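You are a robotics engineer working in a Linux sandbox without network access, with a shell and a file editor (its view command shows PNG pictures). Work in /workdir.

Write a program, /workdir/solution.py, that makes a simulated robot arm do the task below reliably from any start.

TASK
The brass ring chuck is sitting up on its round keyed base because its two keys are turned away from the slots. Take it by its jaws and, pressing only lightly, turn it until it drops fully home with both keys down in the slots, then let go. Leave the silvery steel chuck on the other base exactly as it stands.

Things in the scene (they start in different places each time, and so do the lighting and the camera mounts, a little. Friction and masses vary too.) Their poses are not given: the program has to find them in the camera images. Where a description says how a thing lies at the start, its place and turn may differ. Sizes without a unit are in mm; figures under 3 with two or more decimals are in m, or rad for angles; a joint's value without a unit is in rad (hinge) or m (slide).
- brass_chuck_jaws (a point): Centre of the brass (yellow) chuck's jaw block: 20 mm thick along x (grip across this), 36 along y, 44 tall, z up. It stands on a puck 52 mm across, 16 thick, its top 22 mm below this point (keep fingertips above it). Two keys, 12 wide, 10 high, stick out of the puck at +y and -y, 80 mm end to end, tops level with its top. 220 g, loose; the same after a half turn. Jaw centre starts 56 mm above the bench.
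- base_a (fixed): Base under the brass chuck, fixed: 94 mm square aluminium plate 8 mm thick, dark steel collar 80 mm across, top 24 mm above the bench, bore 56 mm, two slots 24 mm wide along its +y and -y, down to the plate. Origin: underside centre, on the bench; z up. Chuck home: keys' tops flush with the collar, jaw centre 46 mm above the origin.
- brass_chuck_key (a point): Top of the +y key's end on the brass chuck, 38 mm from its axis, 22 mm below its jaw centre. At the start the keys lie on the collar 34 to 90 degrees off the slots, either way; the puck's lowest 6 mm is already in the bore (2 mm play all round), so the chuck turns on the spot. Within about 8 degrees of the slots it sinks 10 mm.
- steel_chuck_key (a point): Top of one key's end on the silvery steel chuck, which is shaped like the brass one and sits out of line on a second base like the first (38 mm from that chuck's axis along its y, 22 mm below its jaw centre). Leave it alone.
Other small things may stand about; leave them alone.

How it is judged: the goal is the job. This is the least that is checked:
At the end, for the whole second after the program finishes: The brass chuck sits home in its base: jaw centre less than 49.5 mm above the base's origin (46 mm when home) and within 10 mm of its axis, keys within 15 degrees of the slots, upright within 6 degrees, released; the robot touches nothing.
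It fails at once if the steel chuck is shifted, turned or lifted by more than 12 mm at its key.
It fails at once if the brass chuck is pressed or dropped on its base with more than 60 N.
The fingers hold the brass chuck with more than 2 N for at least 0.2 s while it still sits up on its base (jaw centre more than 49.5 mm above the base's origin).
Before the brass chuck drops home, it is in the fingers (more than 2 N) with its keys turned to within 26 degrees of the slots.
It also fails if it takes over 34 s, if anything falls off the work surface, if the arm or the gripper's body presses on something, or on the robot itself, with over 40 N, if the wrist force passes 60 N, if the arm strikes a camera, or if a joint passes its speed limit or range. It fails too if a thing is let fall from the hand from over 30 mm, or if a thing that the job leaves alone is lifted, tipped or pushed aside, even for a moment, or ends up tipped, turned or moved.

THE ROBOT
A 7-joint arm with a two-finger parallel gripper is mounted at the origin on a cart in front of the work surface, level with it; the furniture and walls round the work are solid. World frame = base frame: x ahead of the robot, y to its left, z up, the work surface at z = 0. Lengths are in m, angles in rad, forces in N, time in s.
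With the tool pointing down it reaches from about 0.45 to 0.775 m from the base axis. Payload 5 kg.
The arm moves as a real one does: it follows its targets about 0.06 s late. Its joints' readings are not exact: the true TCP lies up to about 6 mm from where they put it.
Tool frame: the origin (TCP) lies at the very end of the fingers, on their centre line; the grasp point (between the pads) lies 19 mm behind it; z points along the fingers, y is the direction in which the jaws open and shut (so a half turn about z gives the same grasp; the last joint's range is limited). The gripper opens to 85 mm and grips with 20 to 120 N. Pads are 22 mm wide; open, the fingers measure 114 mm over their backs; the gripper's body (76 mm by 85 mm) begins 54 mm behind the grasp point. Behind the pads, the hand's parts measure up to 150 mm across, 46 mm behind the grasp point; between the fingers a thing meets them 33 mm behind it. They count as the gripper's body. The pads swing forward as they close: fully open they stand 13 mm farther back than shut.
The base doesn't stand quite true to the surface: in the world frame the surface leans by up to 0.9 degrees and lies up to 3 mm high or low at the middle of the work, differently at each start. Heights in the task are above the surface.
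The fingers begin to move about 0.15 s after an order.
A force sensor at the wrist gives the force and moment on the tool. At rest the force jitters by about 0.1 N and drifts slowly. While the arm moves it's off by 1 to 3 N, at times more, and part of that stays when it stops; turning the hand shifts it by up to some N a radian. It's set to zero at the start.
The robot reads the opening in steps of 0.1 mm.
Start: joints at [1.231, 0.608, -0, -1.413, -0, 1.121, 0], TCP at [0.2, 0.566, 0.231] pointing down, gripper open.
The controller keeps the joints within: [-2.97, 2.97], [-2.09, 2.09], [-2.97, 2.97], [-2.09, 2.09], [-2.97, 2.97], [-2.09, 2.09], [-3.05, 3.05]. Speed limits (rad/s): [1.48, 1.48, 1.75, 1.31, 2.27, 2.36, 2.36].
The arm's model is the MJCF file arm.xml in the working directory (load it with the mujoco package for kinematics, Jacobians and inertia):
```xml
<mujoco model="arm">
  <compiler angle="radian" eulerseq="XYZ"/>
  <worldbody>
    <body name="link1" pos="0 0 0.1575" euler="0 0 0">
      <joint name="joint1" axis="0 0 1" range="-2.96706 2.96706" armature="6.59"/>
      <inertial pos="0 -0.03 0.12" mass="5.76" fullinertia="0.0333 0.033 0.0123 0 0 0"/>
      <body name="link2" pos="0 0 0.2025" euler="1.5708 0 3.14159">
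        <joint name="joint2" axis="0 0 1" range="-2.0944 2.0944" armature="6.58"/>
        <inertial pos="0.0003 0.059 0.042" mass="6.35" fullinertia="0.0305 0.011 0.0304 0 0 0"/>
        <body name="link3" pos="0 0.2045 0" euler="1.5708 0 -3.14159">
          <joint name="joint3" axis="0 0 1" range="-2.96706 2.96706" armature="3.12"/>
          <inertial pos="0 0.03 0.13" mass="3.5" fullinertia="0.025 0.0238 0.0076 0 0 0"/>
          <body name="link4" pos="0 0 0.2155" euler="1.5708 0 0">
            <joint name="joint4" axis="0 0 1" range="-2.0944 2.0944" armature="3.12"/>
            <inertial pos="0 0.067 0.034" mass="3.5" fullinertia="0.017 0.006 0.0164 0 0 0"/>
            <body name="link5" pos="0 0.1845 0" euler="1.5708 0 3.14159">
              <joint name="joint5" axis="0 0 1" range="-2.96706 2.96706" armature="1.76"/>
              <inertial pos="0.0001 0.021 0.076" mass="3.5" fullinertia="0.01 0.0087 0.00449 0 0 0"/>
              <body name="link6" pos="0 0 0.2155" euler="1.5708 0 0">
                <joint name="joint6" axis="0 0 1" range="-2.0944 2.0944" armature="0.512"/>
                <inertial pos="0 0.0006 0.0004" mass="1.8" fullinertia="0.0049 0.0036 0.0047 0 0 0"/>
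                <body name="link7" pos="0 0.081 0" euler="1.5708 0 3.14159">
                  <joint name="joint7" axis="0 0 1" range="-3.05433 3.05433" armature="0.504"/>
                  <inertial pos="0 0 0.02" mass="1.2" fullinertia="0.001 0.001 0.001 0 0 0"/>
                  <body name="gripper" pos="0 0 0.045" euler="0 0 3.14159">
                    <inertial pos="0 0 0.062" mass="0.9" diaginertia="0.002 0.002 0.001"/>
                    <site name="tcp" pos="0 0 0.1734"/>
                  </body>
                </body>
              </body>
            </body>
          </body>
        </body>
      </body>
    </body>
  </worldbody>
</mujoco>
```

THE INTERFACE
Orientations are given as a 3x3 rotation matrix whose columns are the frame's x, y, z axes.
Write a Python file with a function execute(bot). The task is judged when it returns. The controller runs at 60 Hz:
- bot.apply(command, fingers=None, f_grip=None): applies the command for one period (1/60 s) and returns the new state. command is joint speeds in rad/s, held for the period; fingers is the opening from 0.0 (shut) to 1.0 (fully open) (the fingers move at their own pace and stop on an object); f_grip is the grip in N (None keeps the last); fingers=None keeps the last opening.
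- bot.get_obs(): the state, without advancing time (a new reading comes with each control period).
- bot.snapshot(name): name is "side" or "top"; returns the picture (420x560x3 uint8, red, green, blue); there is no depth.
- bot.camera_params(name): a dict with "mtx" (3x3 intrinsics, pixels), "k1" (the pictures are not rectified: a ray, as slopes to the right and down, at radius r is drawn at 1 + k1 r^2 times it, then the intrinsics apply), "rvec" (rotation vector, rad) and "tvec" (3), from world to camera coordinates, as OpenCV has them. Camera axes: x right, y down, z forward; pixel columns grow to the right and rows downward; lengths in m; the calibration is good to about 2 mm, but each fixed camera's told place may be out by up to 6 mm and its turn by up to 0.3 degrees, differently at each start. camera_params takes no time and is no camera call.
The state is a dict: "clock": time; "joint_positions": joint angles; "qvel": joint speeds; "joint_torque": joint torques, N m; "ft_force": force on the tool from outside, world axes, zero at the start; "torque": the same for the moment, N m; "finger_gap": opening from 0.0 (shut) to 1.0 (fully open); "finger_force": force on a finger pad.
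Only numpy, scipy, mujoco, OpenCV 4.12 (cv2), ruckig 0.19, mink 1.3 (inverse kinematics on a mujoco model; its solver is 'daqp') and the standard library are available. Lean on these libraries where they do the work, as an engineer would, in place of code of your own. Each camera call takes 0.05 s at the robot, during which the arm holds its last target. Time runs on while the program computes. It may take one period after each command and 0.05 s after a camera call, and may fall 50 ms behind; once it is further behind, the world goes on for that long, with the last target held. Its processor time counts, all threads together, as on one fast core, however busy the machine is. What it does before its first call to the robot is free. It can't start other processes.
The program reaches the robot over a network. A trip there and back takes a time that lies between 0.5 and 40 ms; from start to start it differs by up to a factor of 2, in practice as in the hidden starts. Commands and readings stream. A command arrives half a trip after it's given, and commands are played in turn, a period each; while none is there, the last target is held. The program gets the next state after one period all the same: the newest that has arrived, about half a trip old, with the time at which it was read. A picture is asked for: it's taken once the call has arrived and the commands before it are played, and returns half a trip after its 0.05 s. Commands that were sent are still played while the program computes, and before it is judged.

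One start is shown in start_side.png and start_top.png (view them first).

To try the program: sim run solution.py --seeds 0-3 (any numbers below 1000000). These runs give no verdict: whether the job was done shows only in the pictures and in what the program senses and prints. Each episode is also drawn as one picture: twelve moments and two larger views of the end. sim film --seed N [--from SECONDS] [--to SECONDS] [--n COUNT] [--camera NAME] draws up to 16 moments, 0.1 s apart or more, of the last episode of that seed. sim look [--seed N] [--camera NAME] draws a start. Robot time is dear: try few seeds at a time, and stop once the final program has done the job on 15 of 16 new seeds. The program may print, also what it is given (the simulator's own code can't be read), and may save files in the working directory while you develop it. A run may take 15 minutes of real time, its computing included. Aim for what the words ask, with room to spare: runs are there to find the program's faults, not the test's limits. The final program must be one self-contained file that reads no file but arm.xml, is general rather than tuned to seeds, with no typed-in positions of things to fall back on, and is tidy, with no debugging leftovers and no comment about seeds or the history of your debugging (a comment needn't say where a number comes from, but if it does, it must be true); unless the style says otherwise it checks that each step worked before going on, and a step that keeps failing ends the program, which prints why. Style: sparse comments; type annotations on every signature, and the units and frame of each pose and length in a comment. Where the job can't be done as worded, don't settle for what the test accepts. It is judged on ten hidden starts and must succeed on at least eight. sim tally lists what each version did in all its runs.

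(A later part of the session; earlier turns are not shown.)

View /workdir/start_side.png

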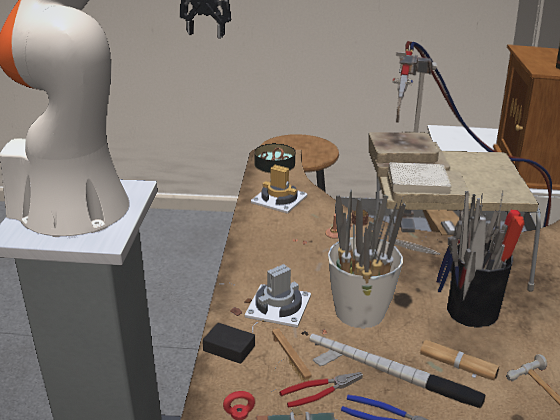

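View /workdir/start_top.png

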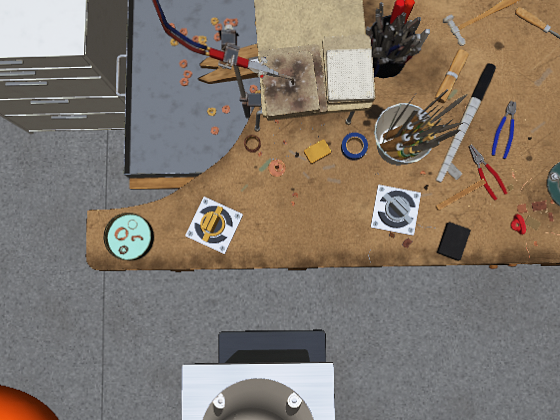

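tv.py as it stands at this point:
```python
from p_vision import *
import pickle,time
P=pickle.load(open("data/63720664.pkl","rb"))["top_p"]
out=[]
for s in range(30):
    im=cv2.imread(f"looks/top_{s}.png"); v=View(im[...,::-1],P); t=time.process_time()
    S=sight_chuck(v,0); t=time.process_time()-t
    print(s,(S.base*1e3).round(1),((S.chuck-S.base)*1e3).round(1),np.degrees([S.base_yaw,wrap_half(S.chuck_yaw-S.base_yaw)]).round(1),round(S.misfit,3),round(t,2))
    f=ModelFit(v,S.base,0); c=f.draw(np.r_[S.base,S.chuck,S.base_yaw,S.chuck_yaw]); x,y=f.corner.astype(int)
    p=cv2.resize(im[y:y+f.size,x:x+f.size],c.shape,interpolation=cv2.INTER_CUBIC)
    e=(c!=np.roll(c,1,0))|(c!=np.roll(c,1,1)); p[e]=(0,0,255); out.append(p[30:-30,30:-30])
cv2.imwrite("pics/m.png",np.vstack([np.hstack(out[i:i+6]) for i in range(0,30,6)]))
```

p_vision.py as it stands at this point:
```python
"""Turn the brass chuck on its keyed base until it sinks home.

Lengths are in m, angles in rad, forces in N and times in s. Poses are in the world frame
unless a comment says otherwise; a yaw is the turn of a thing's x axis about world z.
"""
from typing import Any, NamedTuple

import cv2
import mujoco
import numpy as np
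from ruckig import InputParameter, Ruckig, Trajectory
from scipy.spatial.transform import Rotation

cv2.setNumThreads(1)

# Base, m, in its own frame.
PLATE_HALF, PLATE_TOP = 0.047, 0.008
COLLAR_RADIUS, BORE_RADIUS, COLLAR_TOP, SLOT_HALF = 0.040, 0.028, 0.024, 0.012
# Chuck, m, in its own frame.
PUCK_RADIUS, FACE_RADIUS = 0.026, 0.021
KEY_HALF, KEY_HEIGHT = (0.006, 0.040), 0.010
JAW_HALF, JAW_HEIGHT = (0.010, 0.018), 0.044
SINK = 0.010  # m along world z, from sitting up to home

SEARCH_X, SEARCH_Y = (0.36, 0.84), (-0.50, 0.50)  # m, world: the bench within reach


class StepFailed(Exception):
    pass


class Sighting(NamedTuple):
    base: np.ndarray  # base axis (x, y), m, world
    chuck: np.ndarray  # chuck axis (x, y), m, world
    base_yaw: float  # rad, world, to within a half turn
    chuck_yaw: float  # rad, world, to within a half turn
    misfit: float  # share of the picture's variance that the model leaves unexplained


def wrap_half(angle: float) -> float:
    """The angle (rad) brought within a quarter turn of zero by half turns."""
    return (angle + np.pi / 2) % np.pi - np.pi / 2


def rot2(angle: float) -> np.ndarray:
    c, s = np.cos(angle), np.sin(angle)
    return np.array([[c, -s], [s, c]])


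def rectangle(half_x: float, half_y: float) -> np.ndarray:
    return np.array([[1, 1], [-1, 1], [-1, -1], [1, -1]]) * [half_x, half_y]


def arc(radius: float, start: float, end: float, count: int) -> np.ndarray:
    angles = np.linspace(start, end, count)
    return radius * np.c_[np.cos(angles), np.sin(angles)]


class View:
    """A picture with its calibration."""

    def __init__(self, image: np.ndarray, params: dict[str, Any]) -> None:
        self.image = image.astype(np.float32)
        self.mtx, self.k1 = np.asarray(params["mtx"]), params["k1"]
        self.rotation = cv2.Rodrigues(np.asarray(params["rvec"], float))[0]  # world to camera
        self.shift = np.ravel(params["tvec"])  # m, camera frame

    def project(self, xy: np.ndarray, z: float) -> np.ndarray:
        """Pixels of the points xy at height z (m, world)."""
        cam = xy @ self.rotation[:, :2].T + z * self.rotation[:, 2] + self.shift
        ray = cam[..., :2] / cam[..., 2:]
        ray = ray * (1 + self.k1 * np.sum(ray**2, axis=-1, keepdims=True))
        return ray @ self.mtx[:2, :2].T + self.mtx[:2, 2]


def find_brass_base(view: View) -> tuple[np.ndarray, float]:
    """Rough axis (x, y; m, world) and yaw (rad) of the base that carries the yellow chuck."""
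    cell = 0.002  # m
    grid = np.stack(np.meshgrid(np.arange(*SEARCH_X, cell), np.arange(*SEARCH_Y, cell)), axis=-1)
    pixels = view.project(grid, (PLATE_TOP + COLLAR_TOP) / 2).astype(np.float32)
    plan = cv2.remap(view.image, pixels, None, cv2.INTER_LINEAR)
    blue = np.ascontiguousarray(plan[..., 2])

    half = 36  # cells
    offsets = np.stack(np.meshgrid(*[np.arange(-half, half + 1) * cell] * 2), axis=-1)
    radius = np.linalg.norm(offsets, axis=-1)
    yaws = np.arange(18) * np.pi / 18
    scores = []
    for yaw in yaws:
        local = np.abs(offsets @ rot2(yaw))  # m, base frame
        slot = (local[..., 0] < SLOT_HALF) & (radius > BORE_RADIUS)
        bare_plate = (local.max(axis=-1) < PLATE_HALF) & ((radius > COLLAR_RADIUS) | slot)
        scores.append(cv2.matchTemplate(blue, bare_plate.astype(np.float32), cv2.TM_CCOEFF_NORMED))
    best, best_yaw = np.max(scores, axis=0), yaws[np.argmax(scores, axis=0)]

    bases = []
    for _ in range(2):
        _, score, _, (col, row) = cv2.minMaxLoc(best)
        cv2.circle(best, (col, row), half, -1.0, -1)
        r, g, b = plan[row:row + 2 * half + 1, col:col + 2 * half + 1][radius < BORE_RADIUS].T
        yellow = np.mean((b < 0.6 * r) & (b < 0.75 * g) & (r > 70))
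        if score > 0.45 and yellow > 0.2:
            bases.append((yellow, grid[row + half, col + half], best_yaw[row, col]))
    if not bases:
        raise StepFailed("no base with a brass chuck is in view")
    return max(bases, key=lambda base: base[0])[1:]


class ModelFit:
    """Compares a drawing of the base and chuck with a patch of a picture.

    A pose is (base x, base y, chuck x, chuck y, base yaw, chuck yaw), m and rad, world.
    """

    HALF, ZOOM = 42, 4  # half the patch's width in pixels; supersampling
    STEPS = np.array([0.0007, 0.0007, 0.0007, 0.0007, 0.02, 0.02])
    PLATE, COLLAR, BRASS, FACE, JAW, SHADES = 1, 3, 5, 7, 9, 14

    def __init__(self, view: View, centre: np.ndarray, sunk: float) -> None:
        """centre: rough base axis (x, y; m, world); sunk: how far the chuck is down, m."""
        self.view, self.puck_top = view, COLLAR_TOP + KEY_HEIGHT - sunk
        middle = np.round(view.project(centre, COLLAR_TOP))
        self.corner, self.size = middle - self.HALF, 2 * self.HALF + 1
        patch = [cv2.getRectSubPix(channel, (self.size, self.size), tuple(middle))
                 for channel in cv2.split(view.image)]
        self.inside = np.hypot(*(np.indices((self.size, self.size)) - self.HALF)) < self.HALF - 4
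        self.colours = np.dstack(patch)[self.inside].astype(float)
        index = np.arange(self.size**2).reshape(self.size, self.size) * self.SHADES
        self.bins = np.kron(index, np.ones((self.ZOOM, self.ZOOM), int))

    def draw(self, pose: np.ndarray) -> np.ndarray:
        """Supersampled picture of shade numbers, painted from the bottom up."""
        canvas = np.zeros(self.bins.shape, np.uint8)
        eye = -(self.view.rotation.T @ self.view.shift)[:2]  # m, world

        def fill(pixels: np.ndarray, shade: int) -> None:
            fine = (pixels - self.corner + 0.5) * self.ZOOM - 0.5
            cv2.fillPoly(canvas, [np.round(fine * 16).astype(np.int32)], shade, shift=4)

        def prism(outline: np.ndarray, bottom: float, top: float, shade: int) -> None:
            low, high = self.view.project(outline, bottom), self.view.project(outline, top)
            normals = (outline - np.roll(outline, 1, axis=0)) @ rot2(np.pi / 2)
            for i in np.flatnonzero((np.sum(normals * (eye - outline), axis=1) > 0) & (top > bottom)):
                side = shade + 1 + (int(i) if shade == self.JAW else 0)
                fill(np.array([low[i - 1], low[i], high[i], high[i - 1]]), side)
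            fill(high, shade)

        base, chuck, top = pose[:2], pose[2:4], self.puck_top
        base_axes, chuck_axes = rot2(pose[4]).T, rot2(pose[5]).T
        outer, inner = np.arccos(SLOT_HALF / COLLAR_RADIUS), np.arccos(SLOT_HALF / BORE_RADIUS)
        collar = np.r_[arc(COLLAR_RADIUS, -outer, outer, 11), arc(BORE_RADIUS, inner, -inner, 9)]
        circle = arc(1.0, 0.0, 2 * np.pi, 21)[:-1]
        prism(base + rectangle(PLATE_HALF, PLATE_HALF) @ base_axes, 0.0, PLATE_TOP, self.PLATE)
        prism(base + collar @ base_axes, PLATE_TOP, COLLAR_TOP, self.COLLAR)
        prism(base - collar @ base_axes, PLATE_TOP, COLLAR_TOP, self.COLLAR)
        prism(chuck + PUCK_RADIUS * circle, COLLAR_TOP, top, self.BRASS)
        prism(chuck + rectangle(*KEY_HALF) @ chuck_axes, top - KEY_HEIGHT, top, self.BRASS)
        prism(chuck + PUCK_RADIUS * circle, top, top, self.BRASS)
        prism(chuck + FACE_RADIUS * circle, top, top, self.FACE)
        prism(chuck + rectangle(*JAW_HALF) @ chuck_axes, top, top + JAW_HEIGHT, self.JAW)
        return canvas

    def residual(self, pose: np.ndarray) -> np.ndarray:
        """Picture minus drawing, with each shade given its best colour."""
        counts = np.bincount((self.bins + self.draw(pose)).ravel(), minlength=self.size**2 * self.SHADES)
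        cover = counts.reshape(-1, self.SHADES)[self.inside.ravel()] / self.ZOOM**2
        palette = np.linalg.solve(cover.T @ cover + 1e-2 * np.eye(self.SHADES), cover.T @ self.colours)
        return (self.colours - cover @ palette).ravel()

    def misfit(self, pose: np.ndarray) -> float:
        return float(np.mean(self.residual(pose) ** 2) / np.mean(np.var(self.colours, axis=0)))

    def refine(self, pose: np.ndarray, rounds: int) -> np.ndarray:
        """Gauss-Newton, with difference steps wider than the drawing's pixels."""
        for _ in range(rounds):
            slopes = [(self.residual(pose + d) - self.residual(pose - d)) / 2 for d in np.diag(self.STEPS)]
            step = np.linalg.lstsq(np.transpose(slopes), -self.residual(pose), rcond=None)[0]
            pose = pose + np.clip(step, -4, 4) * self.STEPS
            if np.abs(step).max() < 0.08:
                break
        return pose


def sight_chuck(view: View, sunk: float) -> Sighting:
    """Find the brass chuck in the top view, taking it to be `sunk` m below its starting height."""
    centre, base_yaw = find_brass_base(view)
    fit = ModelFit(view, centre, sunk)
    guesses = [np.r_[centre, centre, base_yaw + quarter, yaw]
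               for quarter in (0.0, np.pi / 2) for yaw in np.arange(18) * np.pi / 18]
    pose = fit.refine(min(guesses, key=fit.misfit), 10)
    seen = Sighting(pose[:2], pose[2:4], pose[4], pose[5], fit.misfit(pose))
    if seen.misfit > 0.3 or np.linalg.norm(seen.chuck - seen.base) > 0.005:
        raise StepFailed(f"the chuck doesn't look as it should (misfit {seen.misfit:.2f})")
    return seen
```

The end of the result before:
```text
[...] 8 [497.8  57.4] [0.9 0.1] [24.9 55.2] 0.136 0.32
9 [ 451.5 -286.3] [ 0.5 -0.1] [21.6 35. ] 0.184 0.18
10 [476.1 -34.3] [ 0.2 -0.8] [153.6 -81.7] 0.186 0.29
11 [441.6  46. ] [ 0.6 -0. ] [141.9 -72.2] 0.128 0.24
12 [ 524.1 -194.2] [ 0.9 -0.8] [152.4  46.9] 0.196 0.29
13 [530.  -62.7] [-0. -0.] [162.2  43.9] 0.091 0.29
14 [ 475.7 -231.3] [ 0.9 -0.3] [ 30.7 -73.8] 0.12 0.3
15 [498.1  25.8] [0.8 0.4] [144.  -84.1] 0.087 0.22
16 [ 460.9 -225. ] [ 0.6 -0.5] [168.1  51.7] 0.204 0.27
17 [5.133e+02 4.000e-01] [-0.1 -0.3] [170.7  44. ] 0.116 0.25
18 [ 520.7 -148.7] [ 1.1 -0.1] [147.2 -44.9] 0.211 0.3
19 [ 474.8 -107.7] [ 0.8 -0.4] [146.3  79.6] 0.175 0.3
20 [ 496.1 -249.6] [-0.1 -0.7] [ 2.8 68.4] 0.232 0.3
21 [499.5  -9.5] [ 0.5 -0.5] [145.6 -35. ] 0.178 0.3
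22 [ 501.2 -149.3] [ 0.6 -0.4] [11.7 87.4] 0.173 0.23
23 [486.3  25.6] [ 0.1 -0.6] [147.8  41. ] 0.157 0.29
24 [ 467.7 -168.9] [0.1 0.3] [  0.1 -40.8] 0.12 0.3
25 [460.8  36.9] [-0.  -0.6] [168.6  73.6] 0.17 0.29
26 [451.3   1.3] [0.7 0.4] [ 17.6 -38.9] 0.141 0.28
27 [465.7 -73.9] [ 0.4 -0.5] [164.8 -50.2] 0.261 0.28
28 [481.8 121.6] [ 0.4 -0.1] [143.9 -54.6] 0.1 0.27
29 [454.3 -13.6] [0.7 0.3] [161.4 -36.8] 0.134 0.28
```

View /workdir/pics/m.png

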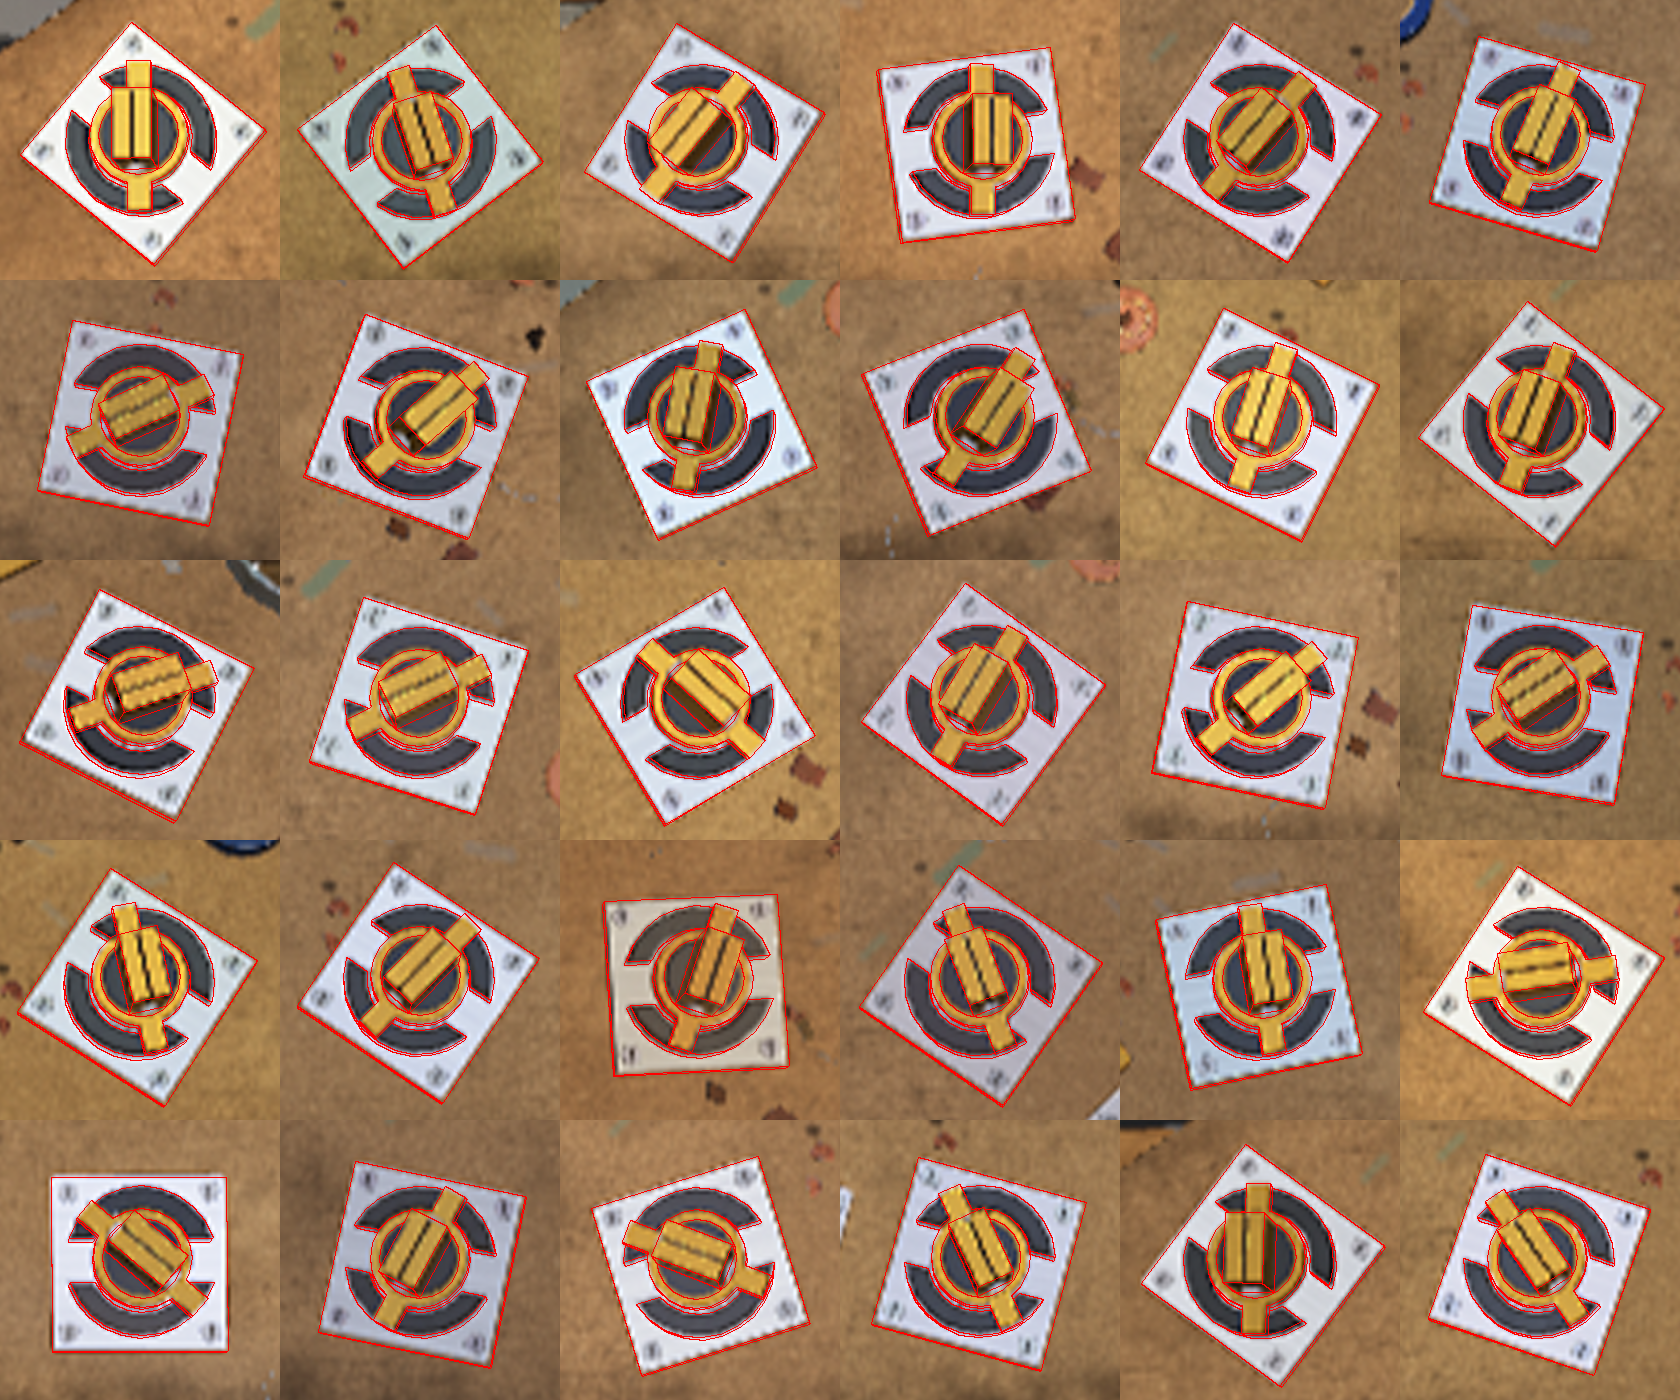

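```bash
cd /workdir; sed -i 's/HALF, ZOOM = 42, 4/HALF, ZOOM = 34, 4/; s/< self.HALF - 4$/< self.HALF/; s/seen.misfit > 0.3/seen.misfit > 0.4/; s/^import mujoco/import mink\nimport mujoco/; /^from scipy/d' p_vision.py
python tv.py | awk '{print $(NF-1)}' | sort | tail -3
cat > p_arm.py <<'E'


PERIOD = 1 / 60
FULL_GAP = 0.085  # m
GRIP_FORCE = 40.0
JOINT_SPEEDS = np.array([1.48, 1.48, 1.75, 1.31, 2.27, 2.36, 2.36])


class Hand:
    """The gripper, kept pointing down.

    A pose is (x, y, z, yaw), m and rad, world: the TCP and the direction in which the fingers shut.
    """

    def __init__(self, bot: Any) -> None:
        self.bot = bot
        self.config = mink.Configuration(mujoco.MjModel.from_xml_path("arm.xml"))
        self.task = mink.FrameTask("tcp", "site", position_cost=1.0, orientation_cost=0.5)
        self.posture = mink.PostureTask(self.config.model, cost=[0, 0, 0.1, 0, 0, 0, 0])
        self.state = bot.get_obs()
        self.config.update(np.array(self.state["joint_positions"]))
        self.posture.set_target_from_configuration(self.config)
        tcp = self.config.get_transform_frame_to_world("tcp", "site").as_matrix()
        self.pose = np.r_[tcp[:3, 3], np.arctan2(tcp[1, 1], tcp[0, 1])]  # as ordered
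        self.opening = FULL_GAP  # m, as ordered
        self.force_zero = np.zeros(3)

    @property
    def gap(self) -> float:
        """Measured opening, m."""
        return self.state["finger_gap"] * FULL_GAP

    @property
    def force(self) -> np.ndarray:
        """Force on the hand since the last tare, N, world axes."""
        return self.state["ft_force"] - self.force_zero

    def step(self, pose: np.ndarray) -> None:
        c, s = np.cos(pose[3]), np.sin(pose[3])
        down = mink.SO3.from_matrix(np.array([[-s, c, 0], [c, s, 0], [0, 0, -1]]))
        self.task.set_target(mink.SE3.from_rotation_and_translation(down, pose[:3]))
        speeds = mink.solve_ik(self.config, [self.task, self.posture], PERIOD, "daqp", damping=1e-6)
        speeds /= max(1.0, np.max(np.abs(speeds) / (0.8 * JOINT_SPEEDS)))
        self.config.integrate_inplace(speeds, PERIOD)
        self.pose = np.array(pose)
        self.state = self.bot.apply(speeds, fingers=self.opening / FULL_GAP, f_grip=GRIP_FORCE)

    def wait(self, seconds: float) -> np.ndarray:
        """Hold still; returns the mean force."""
        forces = []
        for _ in range(round(seconds / PERIOD)):
            self.step(self.pose)
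            forces.append(self.force)
        return np.mean(forces, axis=0)

    def tare(self) -> None:
        self.force_zero = self.force_zero + self.wait(0.2)

    def move(self, goal: np.ndarray, speed: float, force_limit: float = 25.0) -> None:
        """Go straight to the goal pose at `speed` m/s per axis; stops if it meets something."""
        plan, path = InputParameter(4), Trajectory(4)
        plan.current_position, plan.target_position = list(self.pose), list(goal)
        plan.max_velocity = [speed] * 3 + [1.4]
        plan.max_acceleration = [1.0] * 3 + [5.0]
        plan.max_jerk = [6.0] * 3 + [30.0]
        plan.synchronization = Synchronization.Phase
        Ruckig(4).calculate(plan, path)
        before = self.force
        for time in np.arange(PERIOD, path.duration + PERIOD, PERIOD):
            self.step(np.array(path.at_time(min(time, path.duration))[0]))
            if np.linalg.norm(self.force - before) > force_limit:
                raise StepFailed("the hand met something on its way")
E
sed -i 's/Ruckig, Trajectory/Ruckig, Synchronization, Trajectory/' p_vision.py
cat > p_log.py <<'E'


_execute = execute
def execute(bot):
    import pickle
    class B:
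        log=[]; pics=[]
        def apply(s,c,fingers=None,f_grip=None):
            import sys
            o=bot.apply(c,fingers=fingers,f_grip=f_grip); f=sys._getframe(1); h=f.f_locals["self"]
            names=[]
            while f.f_code.co_name!="execute": f=f.f_back; names.append(f.f_code.co_name)
            s.log.append(dict(o,pose=h.pose.copy(),opening=h.opening,zero=h.force_zero.copy(),qc=h.config.q.copy(),ph="/".join(names[:2][::-1]))); return o
        def snapshot(s,n):
            im=bot.snapshot(n); s.pics.append((n,im)); return im
        def __getattr__(s,n): return getattr(bot,n)
    b=B()
    try: _execute(b)
    finally:
        P={n:bot.camera_params(n) for n in("top","side")}
        b.snapshot("side")
        k="%08d"%int(abs(P["top"]["tvec"][0])*1e9%1e8)
        pickle.dump(dict(log=b.log,pics=b.pics,P=P),open(f"data/log_{k}.pkl","wb")); print("log",k)
E
cat > p_exp.py <<'E'

def feel(hand,width):
    hand.opening=width+0.036; hand.wait(0.4); hand.tare()
    ax=rot2(hand.pose[3])[:,0]; fs=[0,0]
    while hand.opening>width-0.004:
        hand.opening-=0.016*PERIOD; hand.step(hand.pose); fs.append(hand.force[:2]@ax)
        if abs(np.mean(fs[-3:]))>0.6: break
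    f=np.mean(fs[-3:]); off=-np.sign(f)*(hand.gap-width)/2
    print("feel",width,hand.gap,f,off)
    hand.opening=width+0.03
    hand.wait(0.5)
    hand.move(hand.pose+np.r_[off*ax,0,0],0.05)
def execute(bot):
    hand=Hand(bot)
    S=sight_chuck(View(bot.snapshot("top"),bot.camera_params("top")),0); print(S,hand.pose)
    neutral=hand.pose[3]-np.arctan2(hand.pose[1],hand.pose[0])+np.arctan2(S.base[1],S.base[0])
    yaw=neutral+wrap_half(S.chuck_yaw-neutral); y2=neutral+wrap_half(yaw+np.pi/2-neutral)
    hand.move(np.r_[S.chuck,0.16,y2],0.4)
    hand.move(np.r_[S.chuck,0.048,y2],0.1,10)
    feel(hand,0.036)
    hand.move(np.r_[hand.pose[:3],yaw],0.1,10)
    feel(hand,0.020)
    hand.wait(.3);hand.tare()
    while hand.opening>0.012: hand.opening-=0.05*PERIOD; hand.step(hand.pose)
    hand.opening=0; hand.wait(0.6)
    p0=hand.pose.copy()
    for d in ([0,0,-1,0],[1,0,0,0],[-1,0,0,0],[0,1,0,0],[0,-1,0,0]):
        d=np.array(d)
        for i in range(90):
            hand.step(hand.pose+d*0.004*PERIOD)
            if -hand.force@d[:3]>7: break
        print(d,(hand.pose-p0)*1e3,hand.wait(.25))
        hand.move(p0,0.02,50); hand.wait(.1)
    hand.opening=0.06; hand.wait(.7)
    hand.move(hand.pose+[0,0,.1,0],0.1)
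E
cat p_vision.py p_arm.py p_exp.py p_log.py > exp.py; sim run exp.py --seeds 0
cat > show.py <<'E'
import pickle,sys,numpy as np,mujoco,cv2
m=mujoco.MjModel.from_xml_path("arm.xml");D=mujoco.MjData(m)
def fk(q): D.qpos[:]=q; mujoco.mj_kinematics(m,D); return D.site_xpos[0].copy()
L=pickle.load(open(f"data/log_{sys.argv[1]}.pkl","rb"))["log"]
t0,t1=(float(sys.argv[2]),float(sys.argv[3])) if len(sys.argv)>2 else (0,99)
L=[l for l in L if t0<=l["clock"]<=t1]
t=np.array([l["clock"] for l in L]); g=lambda k:np.array([l[k] for l in L])
P=np.array([fk(l["joint_positions"]) for l in L]); i=np.argmin(P[:,2])
rows=[("force-zero",g("ft_force")-g("zero")),("torque",g("torque")),("finger_force(clip 5)",np.minimum(g("finger_force"),5)[:,None]),("gap,cmd",np.c_[g("finger_gap")*85,g("opening")*1e3]),("meas-cmd mm",np.clip((P-g("pose")[:,:3])*1e3,-2,2)),("pos mm",np.clip((P-P[i])*1e3,-15,15))]
W,H=1700,200; out=[]
X=((t-t[0])/(t[-1]-t[0])*(W-1)).astype(int)
for n,Y in rows:
    im=np.full((H,W,3),255,np.uint8); lo,hi=Y.min()-1e-6,Y.max()+1e-6; y=lambda v:((hi-v)/(hi-lo)*(H-10)+5).astype(int)
    for s in range(int(t[0])+1,int(t[-1])+1):
        x=int((s-t[0])/(t[-1]-t[0])*W); cv2.line(im,(x,0),(x,H),(225,)*3); cv2.putText(im,str(s),(x,H-4),0,.4,0)
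    cv2.line(im,(0,int(y(np.array(0.)))),(W,int(y(np.array(0.)))),(190,)*3)
    for c,v in zip([(0,0,255),(0,160,0),(255,0,0)],Y.T): cv2.polylines(im,[np.c_[X,y(v)]],False,c)
    cv2.putText(im,f"{n} [{lo:.2f},{hi:.2f}]",(5,15),0,.55,0); im[-1]=0; out.append(im)
cv2.imwrite("pics/p.png",np.vstack(out))
E
python show.py 63720664
```

View /workdir/pics/p.png

```text
0.218
0.228
0.232
seed 0: ran (22.92 s, 0.26 s of it while the program computed)
  peaks (forces smoothed over 0.04 s; joint_speed as a share of its limit): {'wrist_N': 21.89, 'joint_speed': 0.68}
  printed:
    Sighting(base=array([0.5072146 , 0.04802306]), chuck=array([0.50777328, 0.04801141]), base_yaw=np.float64(2.4579985378893143), chuck_yaw=np.float64(1.5833821331951168), misfit=0.11446015094623643) [ 0.19997253  0.56568508  0.23132132 -0.33979968]
    feel 0.036 0.035938875878220145 -0.8608294561397853 -3.0562060889926385e-05
    feel 0.02 0.023606908665105387 -0.6342067114281525 0.0018034543325526932
    [ 0  0 -1  0] [ 0.   0.  -0.2  0. ] [-3.32951072 12.61984871  9.80514333]
    [1 0 0 0] [0.66666667 0.         0.         0.        ] [-8.20978669 12.70564215  9.4764162 ]
    [-1  0  0  0] [-3.73333333  0.          0.          0.        ] [ 7.35902163 11.2551169   2.54105827]
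    [0 1 0 0] [1.11022302e-13 6.00000000e+00 0.00000000e+00 0.00000000e+00] [ 0.06425702 -0.38873549 -1.71582706]
    [ 0 -1  0  0] [ 0.         -0.06666667  0.          0.        ] [-2.55505285 21.3904202   1.88118649]
    log 63720664
seed 0 drawn, picture: /workdir/pics/film_3_0.png
1 run
```

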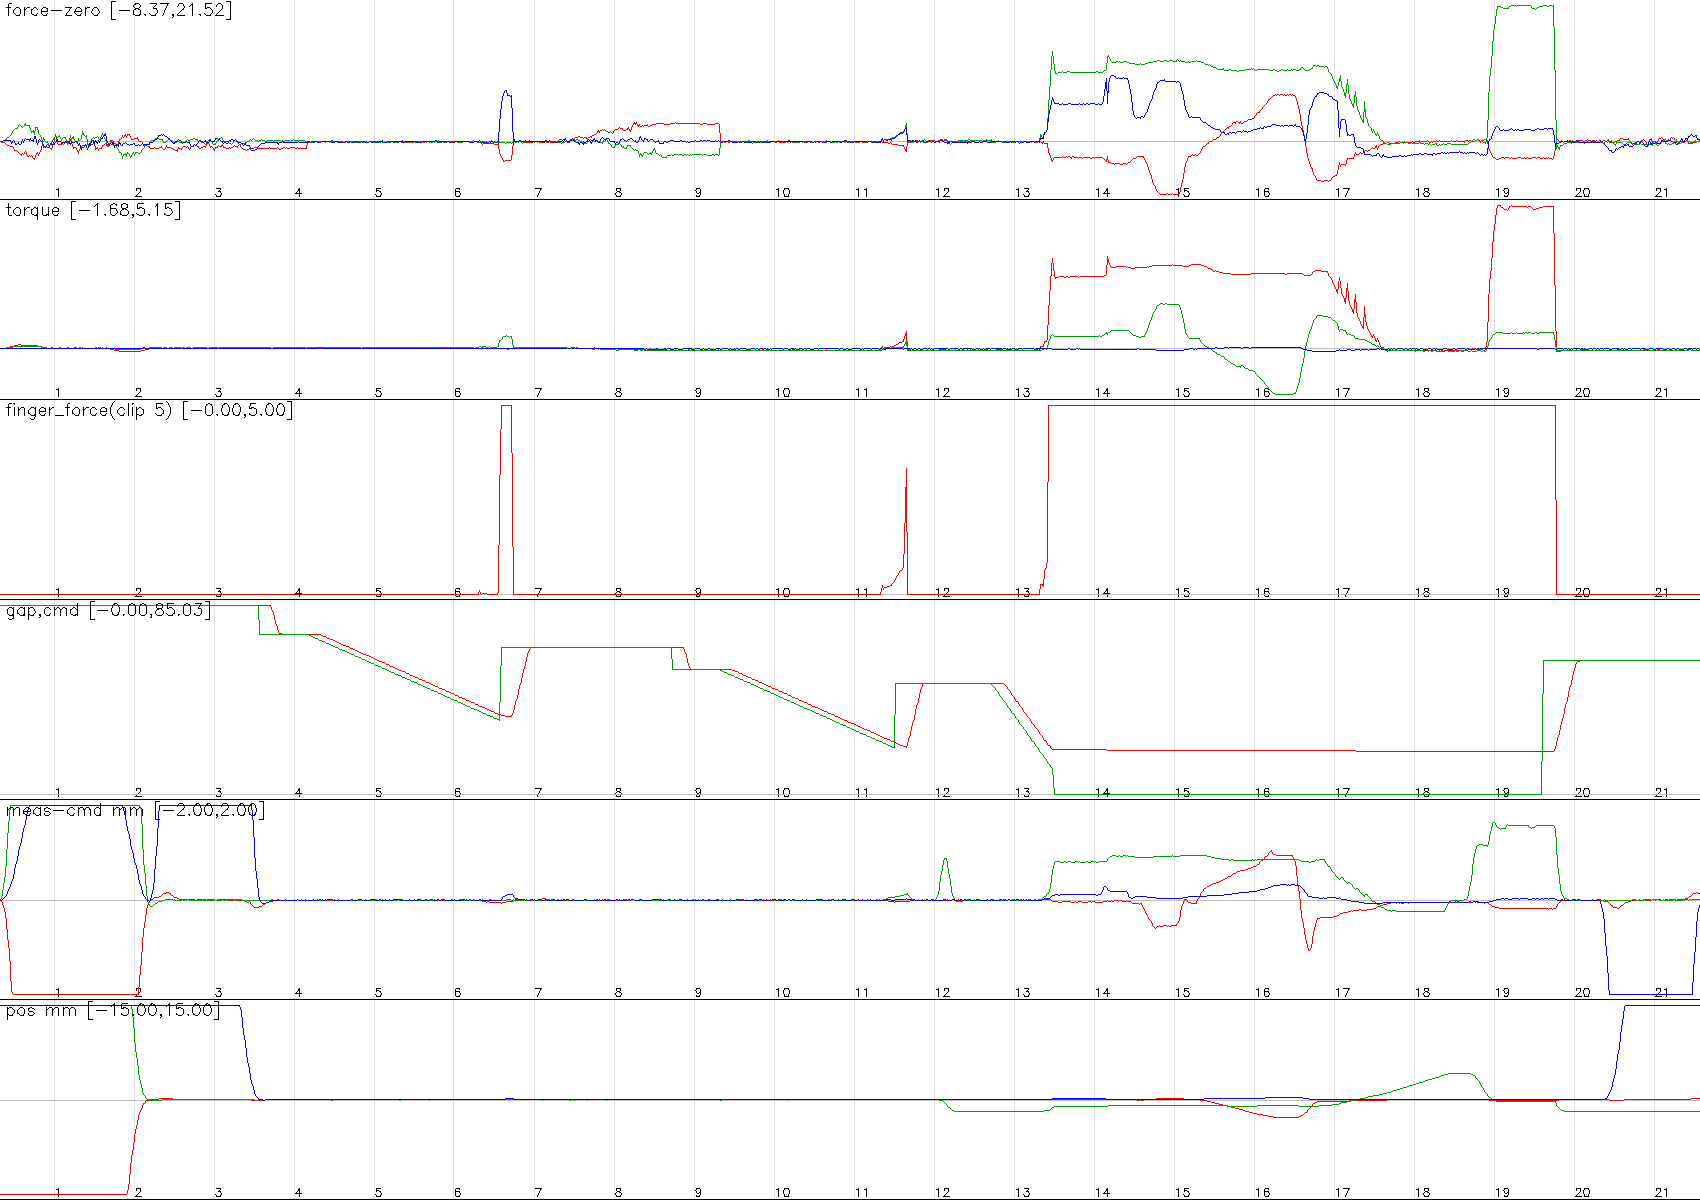

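```bash
cd /workdir; cat > pr.py <<'E'
import pickle,sys,numpy as np
np.set_printoptions(suppress=True,linewidth=200)
L=pickle.load(open(f"data/log_{sys.argv[1]}.pkl","rb"))["log"]
a=list(map(float,sys.argv[2:]))
for t0,t1 in zip(a[::2],a[1::2]):
    T=np.mean([l["torque"] for l in L if t0-.3<l["clock"]<t0],0)
    for l in L:
        if t0<=l["clock"]<=t1: print("%.3f gap %.2f cmd %.2f ff %.3f"%(l["clock"],l["finger_gap"]*85,l["opening"]*1e3,l["finger_force"]),(l["ft_force"]-l["zero"]).round(2),(l["torque"]-T).round(3))
    print()
E
python pr.py 63720664 6.15 6.8 11.25 11.7 13.25 13.55 18 18.1; python - <<'E'
import pickle,numpy as np
L=pickle.load(open("/workdir/data/log_63720664.pkl","rb"))["log"]
print(max(l["finger_force"] for l in L if l["clock"]<6.1))
T=np.array([l["torque"] for l in L if 4<l["clock"]<6.1]);print(T.std(0),T[:20].mean(0),T[-20:].mean(0))
E
```

View /workdir/pics/film_3_0.png

```text
6.158 gap 42.52 cmd 40.00 ff 0.000 [0.02 0.   0.02] [-0.01  -0.001  0.002]
6.175 gap 42.28 cmd 39.73 ff 0.000 [-0.01 -0.03 -0.02] [-0.003  0.003  0.004]
6.192 gap 42.05 cmd 39.47 ff 0.000 [-0.03 -0.04 -0.14] [-0.     0.    -0.006]
6.208 gap 41.69 cmd 39.20 ff 0.000 [-0.05 -0.04 -0.05] [-0.004 -0.001 -0.003]
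6.225 gap 41.46 cmd 38.93 ff 0.000 [-0.06 -0.03 -0.09] [-0.002  0.004 -0.014]
6.242 gap 41.22 cmd 38.67 ff 0.000 [-0.08  0.17 -0.05] [-0.005 -0.007 -0.006]
6.258 gap 40.87 cmd 38.40 ff 0.000 [-0.    0.01 -0.  ] [-0.01  -0.016  0.006]
6.275 gap 40.64 cmd 38.13 ff 0.000 [ 0.01 -0.01  0.07] [-0.005  0.003 -0.011]
6.292 gap 40.40 cmd 37.87 ff 0.000 [-0.04 -0.14 -0.03] [0.001 0.    0.004]
6.308 gap 40.17 cmd 37.60 ff 0.000 [-0.08 -0.03 -0.06] [-0.007 -0.007 -0.006]
6.325 gap 39.81 cmd 37.33 ff 0.130 [-0.08 -0.17  0.21] [ 0.004  0.043 -0.01 ]
6.342 gap 39.58 cmd 37.07 ff 0.021 [-0.13 -0.03 -0.08] [-0.005  0.026 -0.004]
6.358 gap 39.34 cmd 36.80 ff 0.042 [-0.42 -0.05 -0.01] [ 0.009  0.04  -0.003]
6.375 gap 39.11 cmd 36.53 ff 0.028 [-0.22  0.02 -0.19] [-0.006  0.026  0.006]
6.392 gap 38.76 cmd 36.27 ff 0.029 [-0.24 -0.15 -0.1 ] [-0.002  0.03   0.01 ]
6.408 gap 38.52 cmd 36.00 ff 0.029 [-0.25 -0.01 -0.04] [-0.001  0.025  0.001]
6.425 gap 38.29 cmd 35.73 ff 0.022 [-0.33 -0.07 -0.19] [-0.007  0.014  0.   ]
6.442 gap 37.94 cmd 35.47 ff 0.017 [-0.32  0.04 -0.02] [-0.005  0.026 -0.005]
6.458 gap 37.70 cmd 35.20 ff 0.012 [-0.27 -0.09 -0.06] [-0.004  0.018 -0.001]
6.475 gap 37.47 cmd 34.93 ff 0.008 [-0.33  0.13  0.12] [-0.014  0.004 -0.005]
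6.492 gap 37.23 cmd 34.67 ff 0.005 [-0.26 -0.04 -0.06] [-0.014  0.01   0.006]
6.508 gap 36.88 cmd 34.40 ff 0.003 [-0.43 -0.12 -0.02] [0.001 0.013 0.006]
6.525 gap 36.64 cmd 34.13 ff 0.003 [-0.37 -0.1  -0.12] [-0.009  0.022  0.004]
6.542 gap 36.41 cmd 33.87 ff 0.002 [-0.35 -0.05  0.01] [-0.005  0.028  0.002]
6.558 gap 36.17 cmd 33.60 ff 0.091 [-0.33 -0.18  0.02] [0.004 0.043 0.003]
6.575 gap 35.94 cmd 33.33 ff 2.533 [-1.9  -0.15  2.83] [-0.011  0.255  0.011]
6.592 gap 35.70 cmd 66.00 ff 9.930 [-2.33 -0.14  5.85] [-0.027  0.279 -0.006]
6.608 gap 35.59 cmd 66.00 ff 17.871 [-2.57 -0.08  6.92] [-0.009  0.332 -0.008]
6.625 gap 35.47 cmd 66.00 ff 25.955 [-3.04 -0.17  7.45] [-0.025  0.402  0.001]
6.642 gap 35.35 cmd 66.00 ff 33.907 [-2.93 -0.23  8.14] [-0.006  0.41   0.003]
6.658 gap 35.35 cmd 66.00 ff 38.964 [-2.99 -0.12  8.02] [-0.022  0.422 -0.003]
6.675 gap 35.35 cmd 66.00 ff 39.014 [-2.92 -0.14  7.35] [-0.033  0.392 -0.006]
6.692 gap 35.35 cmd 66.00 ff 39.036 [-2.89 -0.14  7.26] [-0.014  0.382 -0.016]
6.708 gap 35.35 cmd 66.00 ff 39.037 [-2.97 -0.13  7.12] [-0.016  0.399 -0.   ]
6.725 gap 35.35 cmd 66.00 ff 39.037 [-2.76 -0.19  7.3 ] [-0.009  0.388 -0.018]
6.742 gap 36.76 cmd 66.00 ff 0.000 [ 0.05  0.04 -0.4 ] [ 0.004 -0.002 -0.001]
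6.758 gap 38.88 cmd 66.00 ff 0.000 [ 0.1  -0.02  0.4 ] [ 0.006 -0.005 -0.016]
6.775 gap 41.22 cmd 66.00 ff 0.000 [-0.16 -0.12  0.07] [-0.001  0.006 -0.001]
6.792 gap 43.57 cmd 66.00 ff 0.000 [ 0.01 -0.01  0.07] [-0.006 -0.008 -0.006]

11.258 gap 27.60 cmd 25.07 ff 0.000 [-0.03 -0.1   0.07] [-0.     0.007 -0.   ]
11.275 gap 27.37 cmd 24.80 ff 0.000 [-0.1  -0.   -0.05] [ 0.001 -0.008  0.001]
11.292 gap 27.01 cmd 24.53 ff 0.000 [-0.02 -0.02 -0.07] [ 0.002  0.007 -0.002]
11.308 gap 26.78 cmd 24.27 ff 0.000 [-0.04  0.01 -0.07] [-0.003 -0.003 -0.   ]
11.325 gap 26.54 cmd 24.00 ff 0.000 [-0.05  0.03  0.03] [-0.01   0.004 -0.003]
11.342 gap 26.31 cmd 23.73 ff 0.000 [ 0.04  0.08 -0.08] [-0.007  0.007  0.006]
11.358 gap 25.96 cmd 23.47 ff 0.248 [-0.11  0.47  0.44] [ 0.12   0.015 -0.01 ]
11.375 gap 25.72 cmd 23.20 ff 0.138 [-0.12  0.2   0.05] [0.06  0.045 0.   ]
11.392 gap 25.49 cmd 22.93 ff 0.206 [-0.16  0.31  0.36] [ 0.091  0.052 -0.004]
11.408 gap 25.13 cmd 22.67 ff 0.189 [-0.1   0.28  0.17] [0.084 0.059 0.007]
11.425 gap 24.90 cmd 22.40 ff 0.214 [-0.17  0.37  0.23] [0.099 0.06  0.001]
11.442 gap 24.66 cmd 22.13 ff 0.230 [-0.29  0.4   0.29] [0.091 0.079 0.005]
11.458 gap 24.43 cmd 21.87 ff 0.242 [-0.17  0.45  0.32] [0.118 0.081 0.002]
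11.475 gap 24.08 cmd 21.60 ff 0.257 [-0.33  0.53  0.18] [0.113 0.083 0.008]
11.492 gap 23.84 cmd 21.33 ff 0.298 [-0.45  0.62  0.48] [0.129 0.094 0.005]
11.508 gap 23.61 cmd 21.07 ff 0.346 [-0.4   0.74  0.45] [0.153 0.087 0.004]
11.525 gap 23.37 cmd 50.00 ff 0.410 [-0.48  0.83  0.67] [0.188 0.105 0.009]
11.542 gap 23.02 cmd 50.00 ff 0.478 [-0.49  1.    0.76] [0.215 0.101 0.006]
11.558 gap 22.78 cmd 50.00 ff 0.538 [-0.56  1.08  1.12] [0.244 0.094 0.004]
11.575 gap 22.55 cmd 50.00 ff 0.591 [-0.54  1.22  1.07] [0.273 0.11  0.002]
11.592 gap 22.31 cmd 50.00 ff 0.637 [-0.56  1.38  1.45] [0.284 0.1   0.008]
11.608 gap 21.96 cmd 50.00 ff 0.678 [-0.62  1.39  1.25] [ 0.313  0.105 -0.002]
11.625 gap 21.73 cmd 50.00 ff 0.716 [-0.62  1.49  1.47] [ 0.321  0.114 -0.004]
11.642 gap 21.49 cmd 50.00 ff 1.407 [-0.93  1.68  1.92] [0.465 0.187 0.013]
11.658 gap 21.26 cmd 50.00 ff 3.335 [-1.53  2.81  2.18] [0.676 0.325 0.01 ]
11.675 gap 22.67 cmd 50.00 ff 0.000 [ 0.08 -0.12  0.02] [ 0.001 -0.018  0.002]
11.692 gap 24.78 cmd 50.00 ff 0.000 [-0.06 -0.01  0.18] [0.014 0.001 0.   ]

13.258 gap 31.24 cmd 23.33 ff 0.000 [ 0.09 -0.05 -0.05] [-0.002  0.005 -0.007]
13.275 gap 30.42 cmd 22.50 ff 0.000 [ 0.04 -0.02 -0.16] [-0.001  0.001 -0.003]
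13.292 gap 29.60 cmd 21.67 ff 0.000 [-0.06  0.05  0.01] [0.01  0.005 0.01 ]
13.308 gap 28.66 cmd 20.83 ff 0.000 [ 0.04  0.02 -0.03] [-0.001  0.006 -0.001]
13.325 gap 27.84 cmd 20.00 ff 0.000 [-0.05 -0.06 -0.11] [0.006 0.008 0.003]
13.342 gap 27.01 cmd 19.17 ff 0.271 [-0.03  1.07  0.52] [ 0.148  0.001 -0.001]
13.358 gap 26.19 cmd 18.33 ff 0.278 [-0.19  0.65  0.44] [0.131 0.045 0.01 ]
13.375 gap 25.37 cmd 17.50 ff 0.225 [0.04 0.87 0.58] [0.115 0.023 0.003]
13.392 gap 24.55 cmd 16.67 ff 0.631 [-0.22  1.5   1.46] [0.301 0.06  0.002]
13.408 gap 23.72 cmd 15.83 ff 0.721 [-0.28  1.6   1.59] [ 0.329  0.057 -0.008]
13.425 gap 22.90 cmd 15.00 ff 0.925 [-0.27  2.09  2.07] [0.415 0.06  0.004]
13.442 gap 22.08 cmd 14.17 ff 6.028 [-1.49  5.39  4.09] [1.35  0.296 0.004]
13.458 gap 21.49 cmd 13.33 ff 15.537 [-2.16 10.03  5.27] [2.371 0.447 0.009]
13.475 gap 20.79 cmd 12.50 ff 26.182 [-2.77 12.56  6.18] [2.988 0.548 0.003]
13.492 gap 20.20 cmd 11.67 ff 38.456 [-3.07 14.25  6.92] [ 3.311  0.574 -0.006]
13.508 gap 20.20 cmd 0.00 ff 38.132 [-2.46 11.64  6.  ] [ 2.719  0.503 -0.019]
13.525 gap 20.20 cmd 0.00 ff 38.130 [-2.41 10.76  5.97] [ 2.562  0.504 -0.004]
13.542 gap 20.20 cmd 0.00 ff 38.142 [-2.53 10.75  5.97] [ 2.601  0.501 -0.015]

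18.008 gap 19.38 cmd 0.00 ff 39.157 [-0.03 -0.27 -2.05] [-0.013 -0.014  0.002]
18.025 gap 19.38 cmd 0.00 ff 39.157 [ 0.08 -0.27 -1.96] [ 0.003 -0.018 -0.005]
18.042 gap 19.38 cmd 0.00 ff 39.159 [ 0.07 -0.26 -1.97] [ 0.003 -0.01   0.008]
18.058 gap 19.38 cmd 0.00 ff 39.157 [ 0.08 -0.31 -2.06] [-0.009 -0.005 -0.01 ]
18.075 gap 19.38 cmd 0.00 ff 39.159 [ 0.13 -0.18 -1.89] [-0.002 -0.013 -0.004]
18.092 gap 19.38 cmd 0.00 ff 39.158 [-0.07 -0.32 -1.86] [-0.004 -0.012  0.006]

0.0
[0.00559954 0.00597707 0.00565916] [0.00471574 0.02502089 0.00139193] [0.00491068 0.02352914 0.00094778]
```

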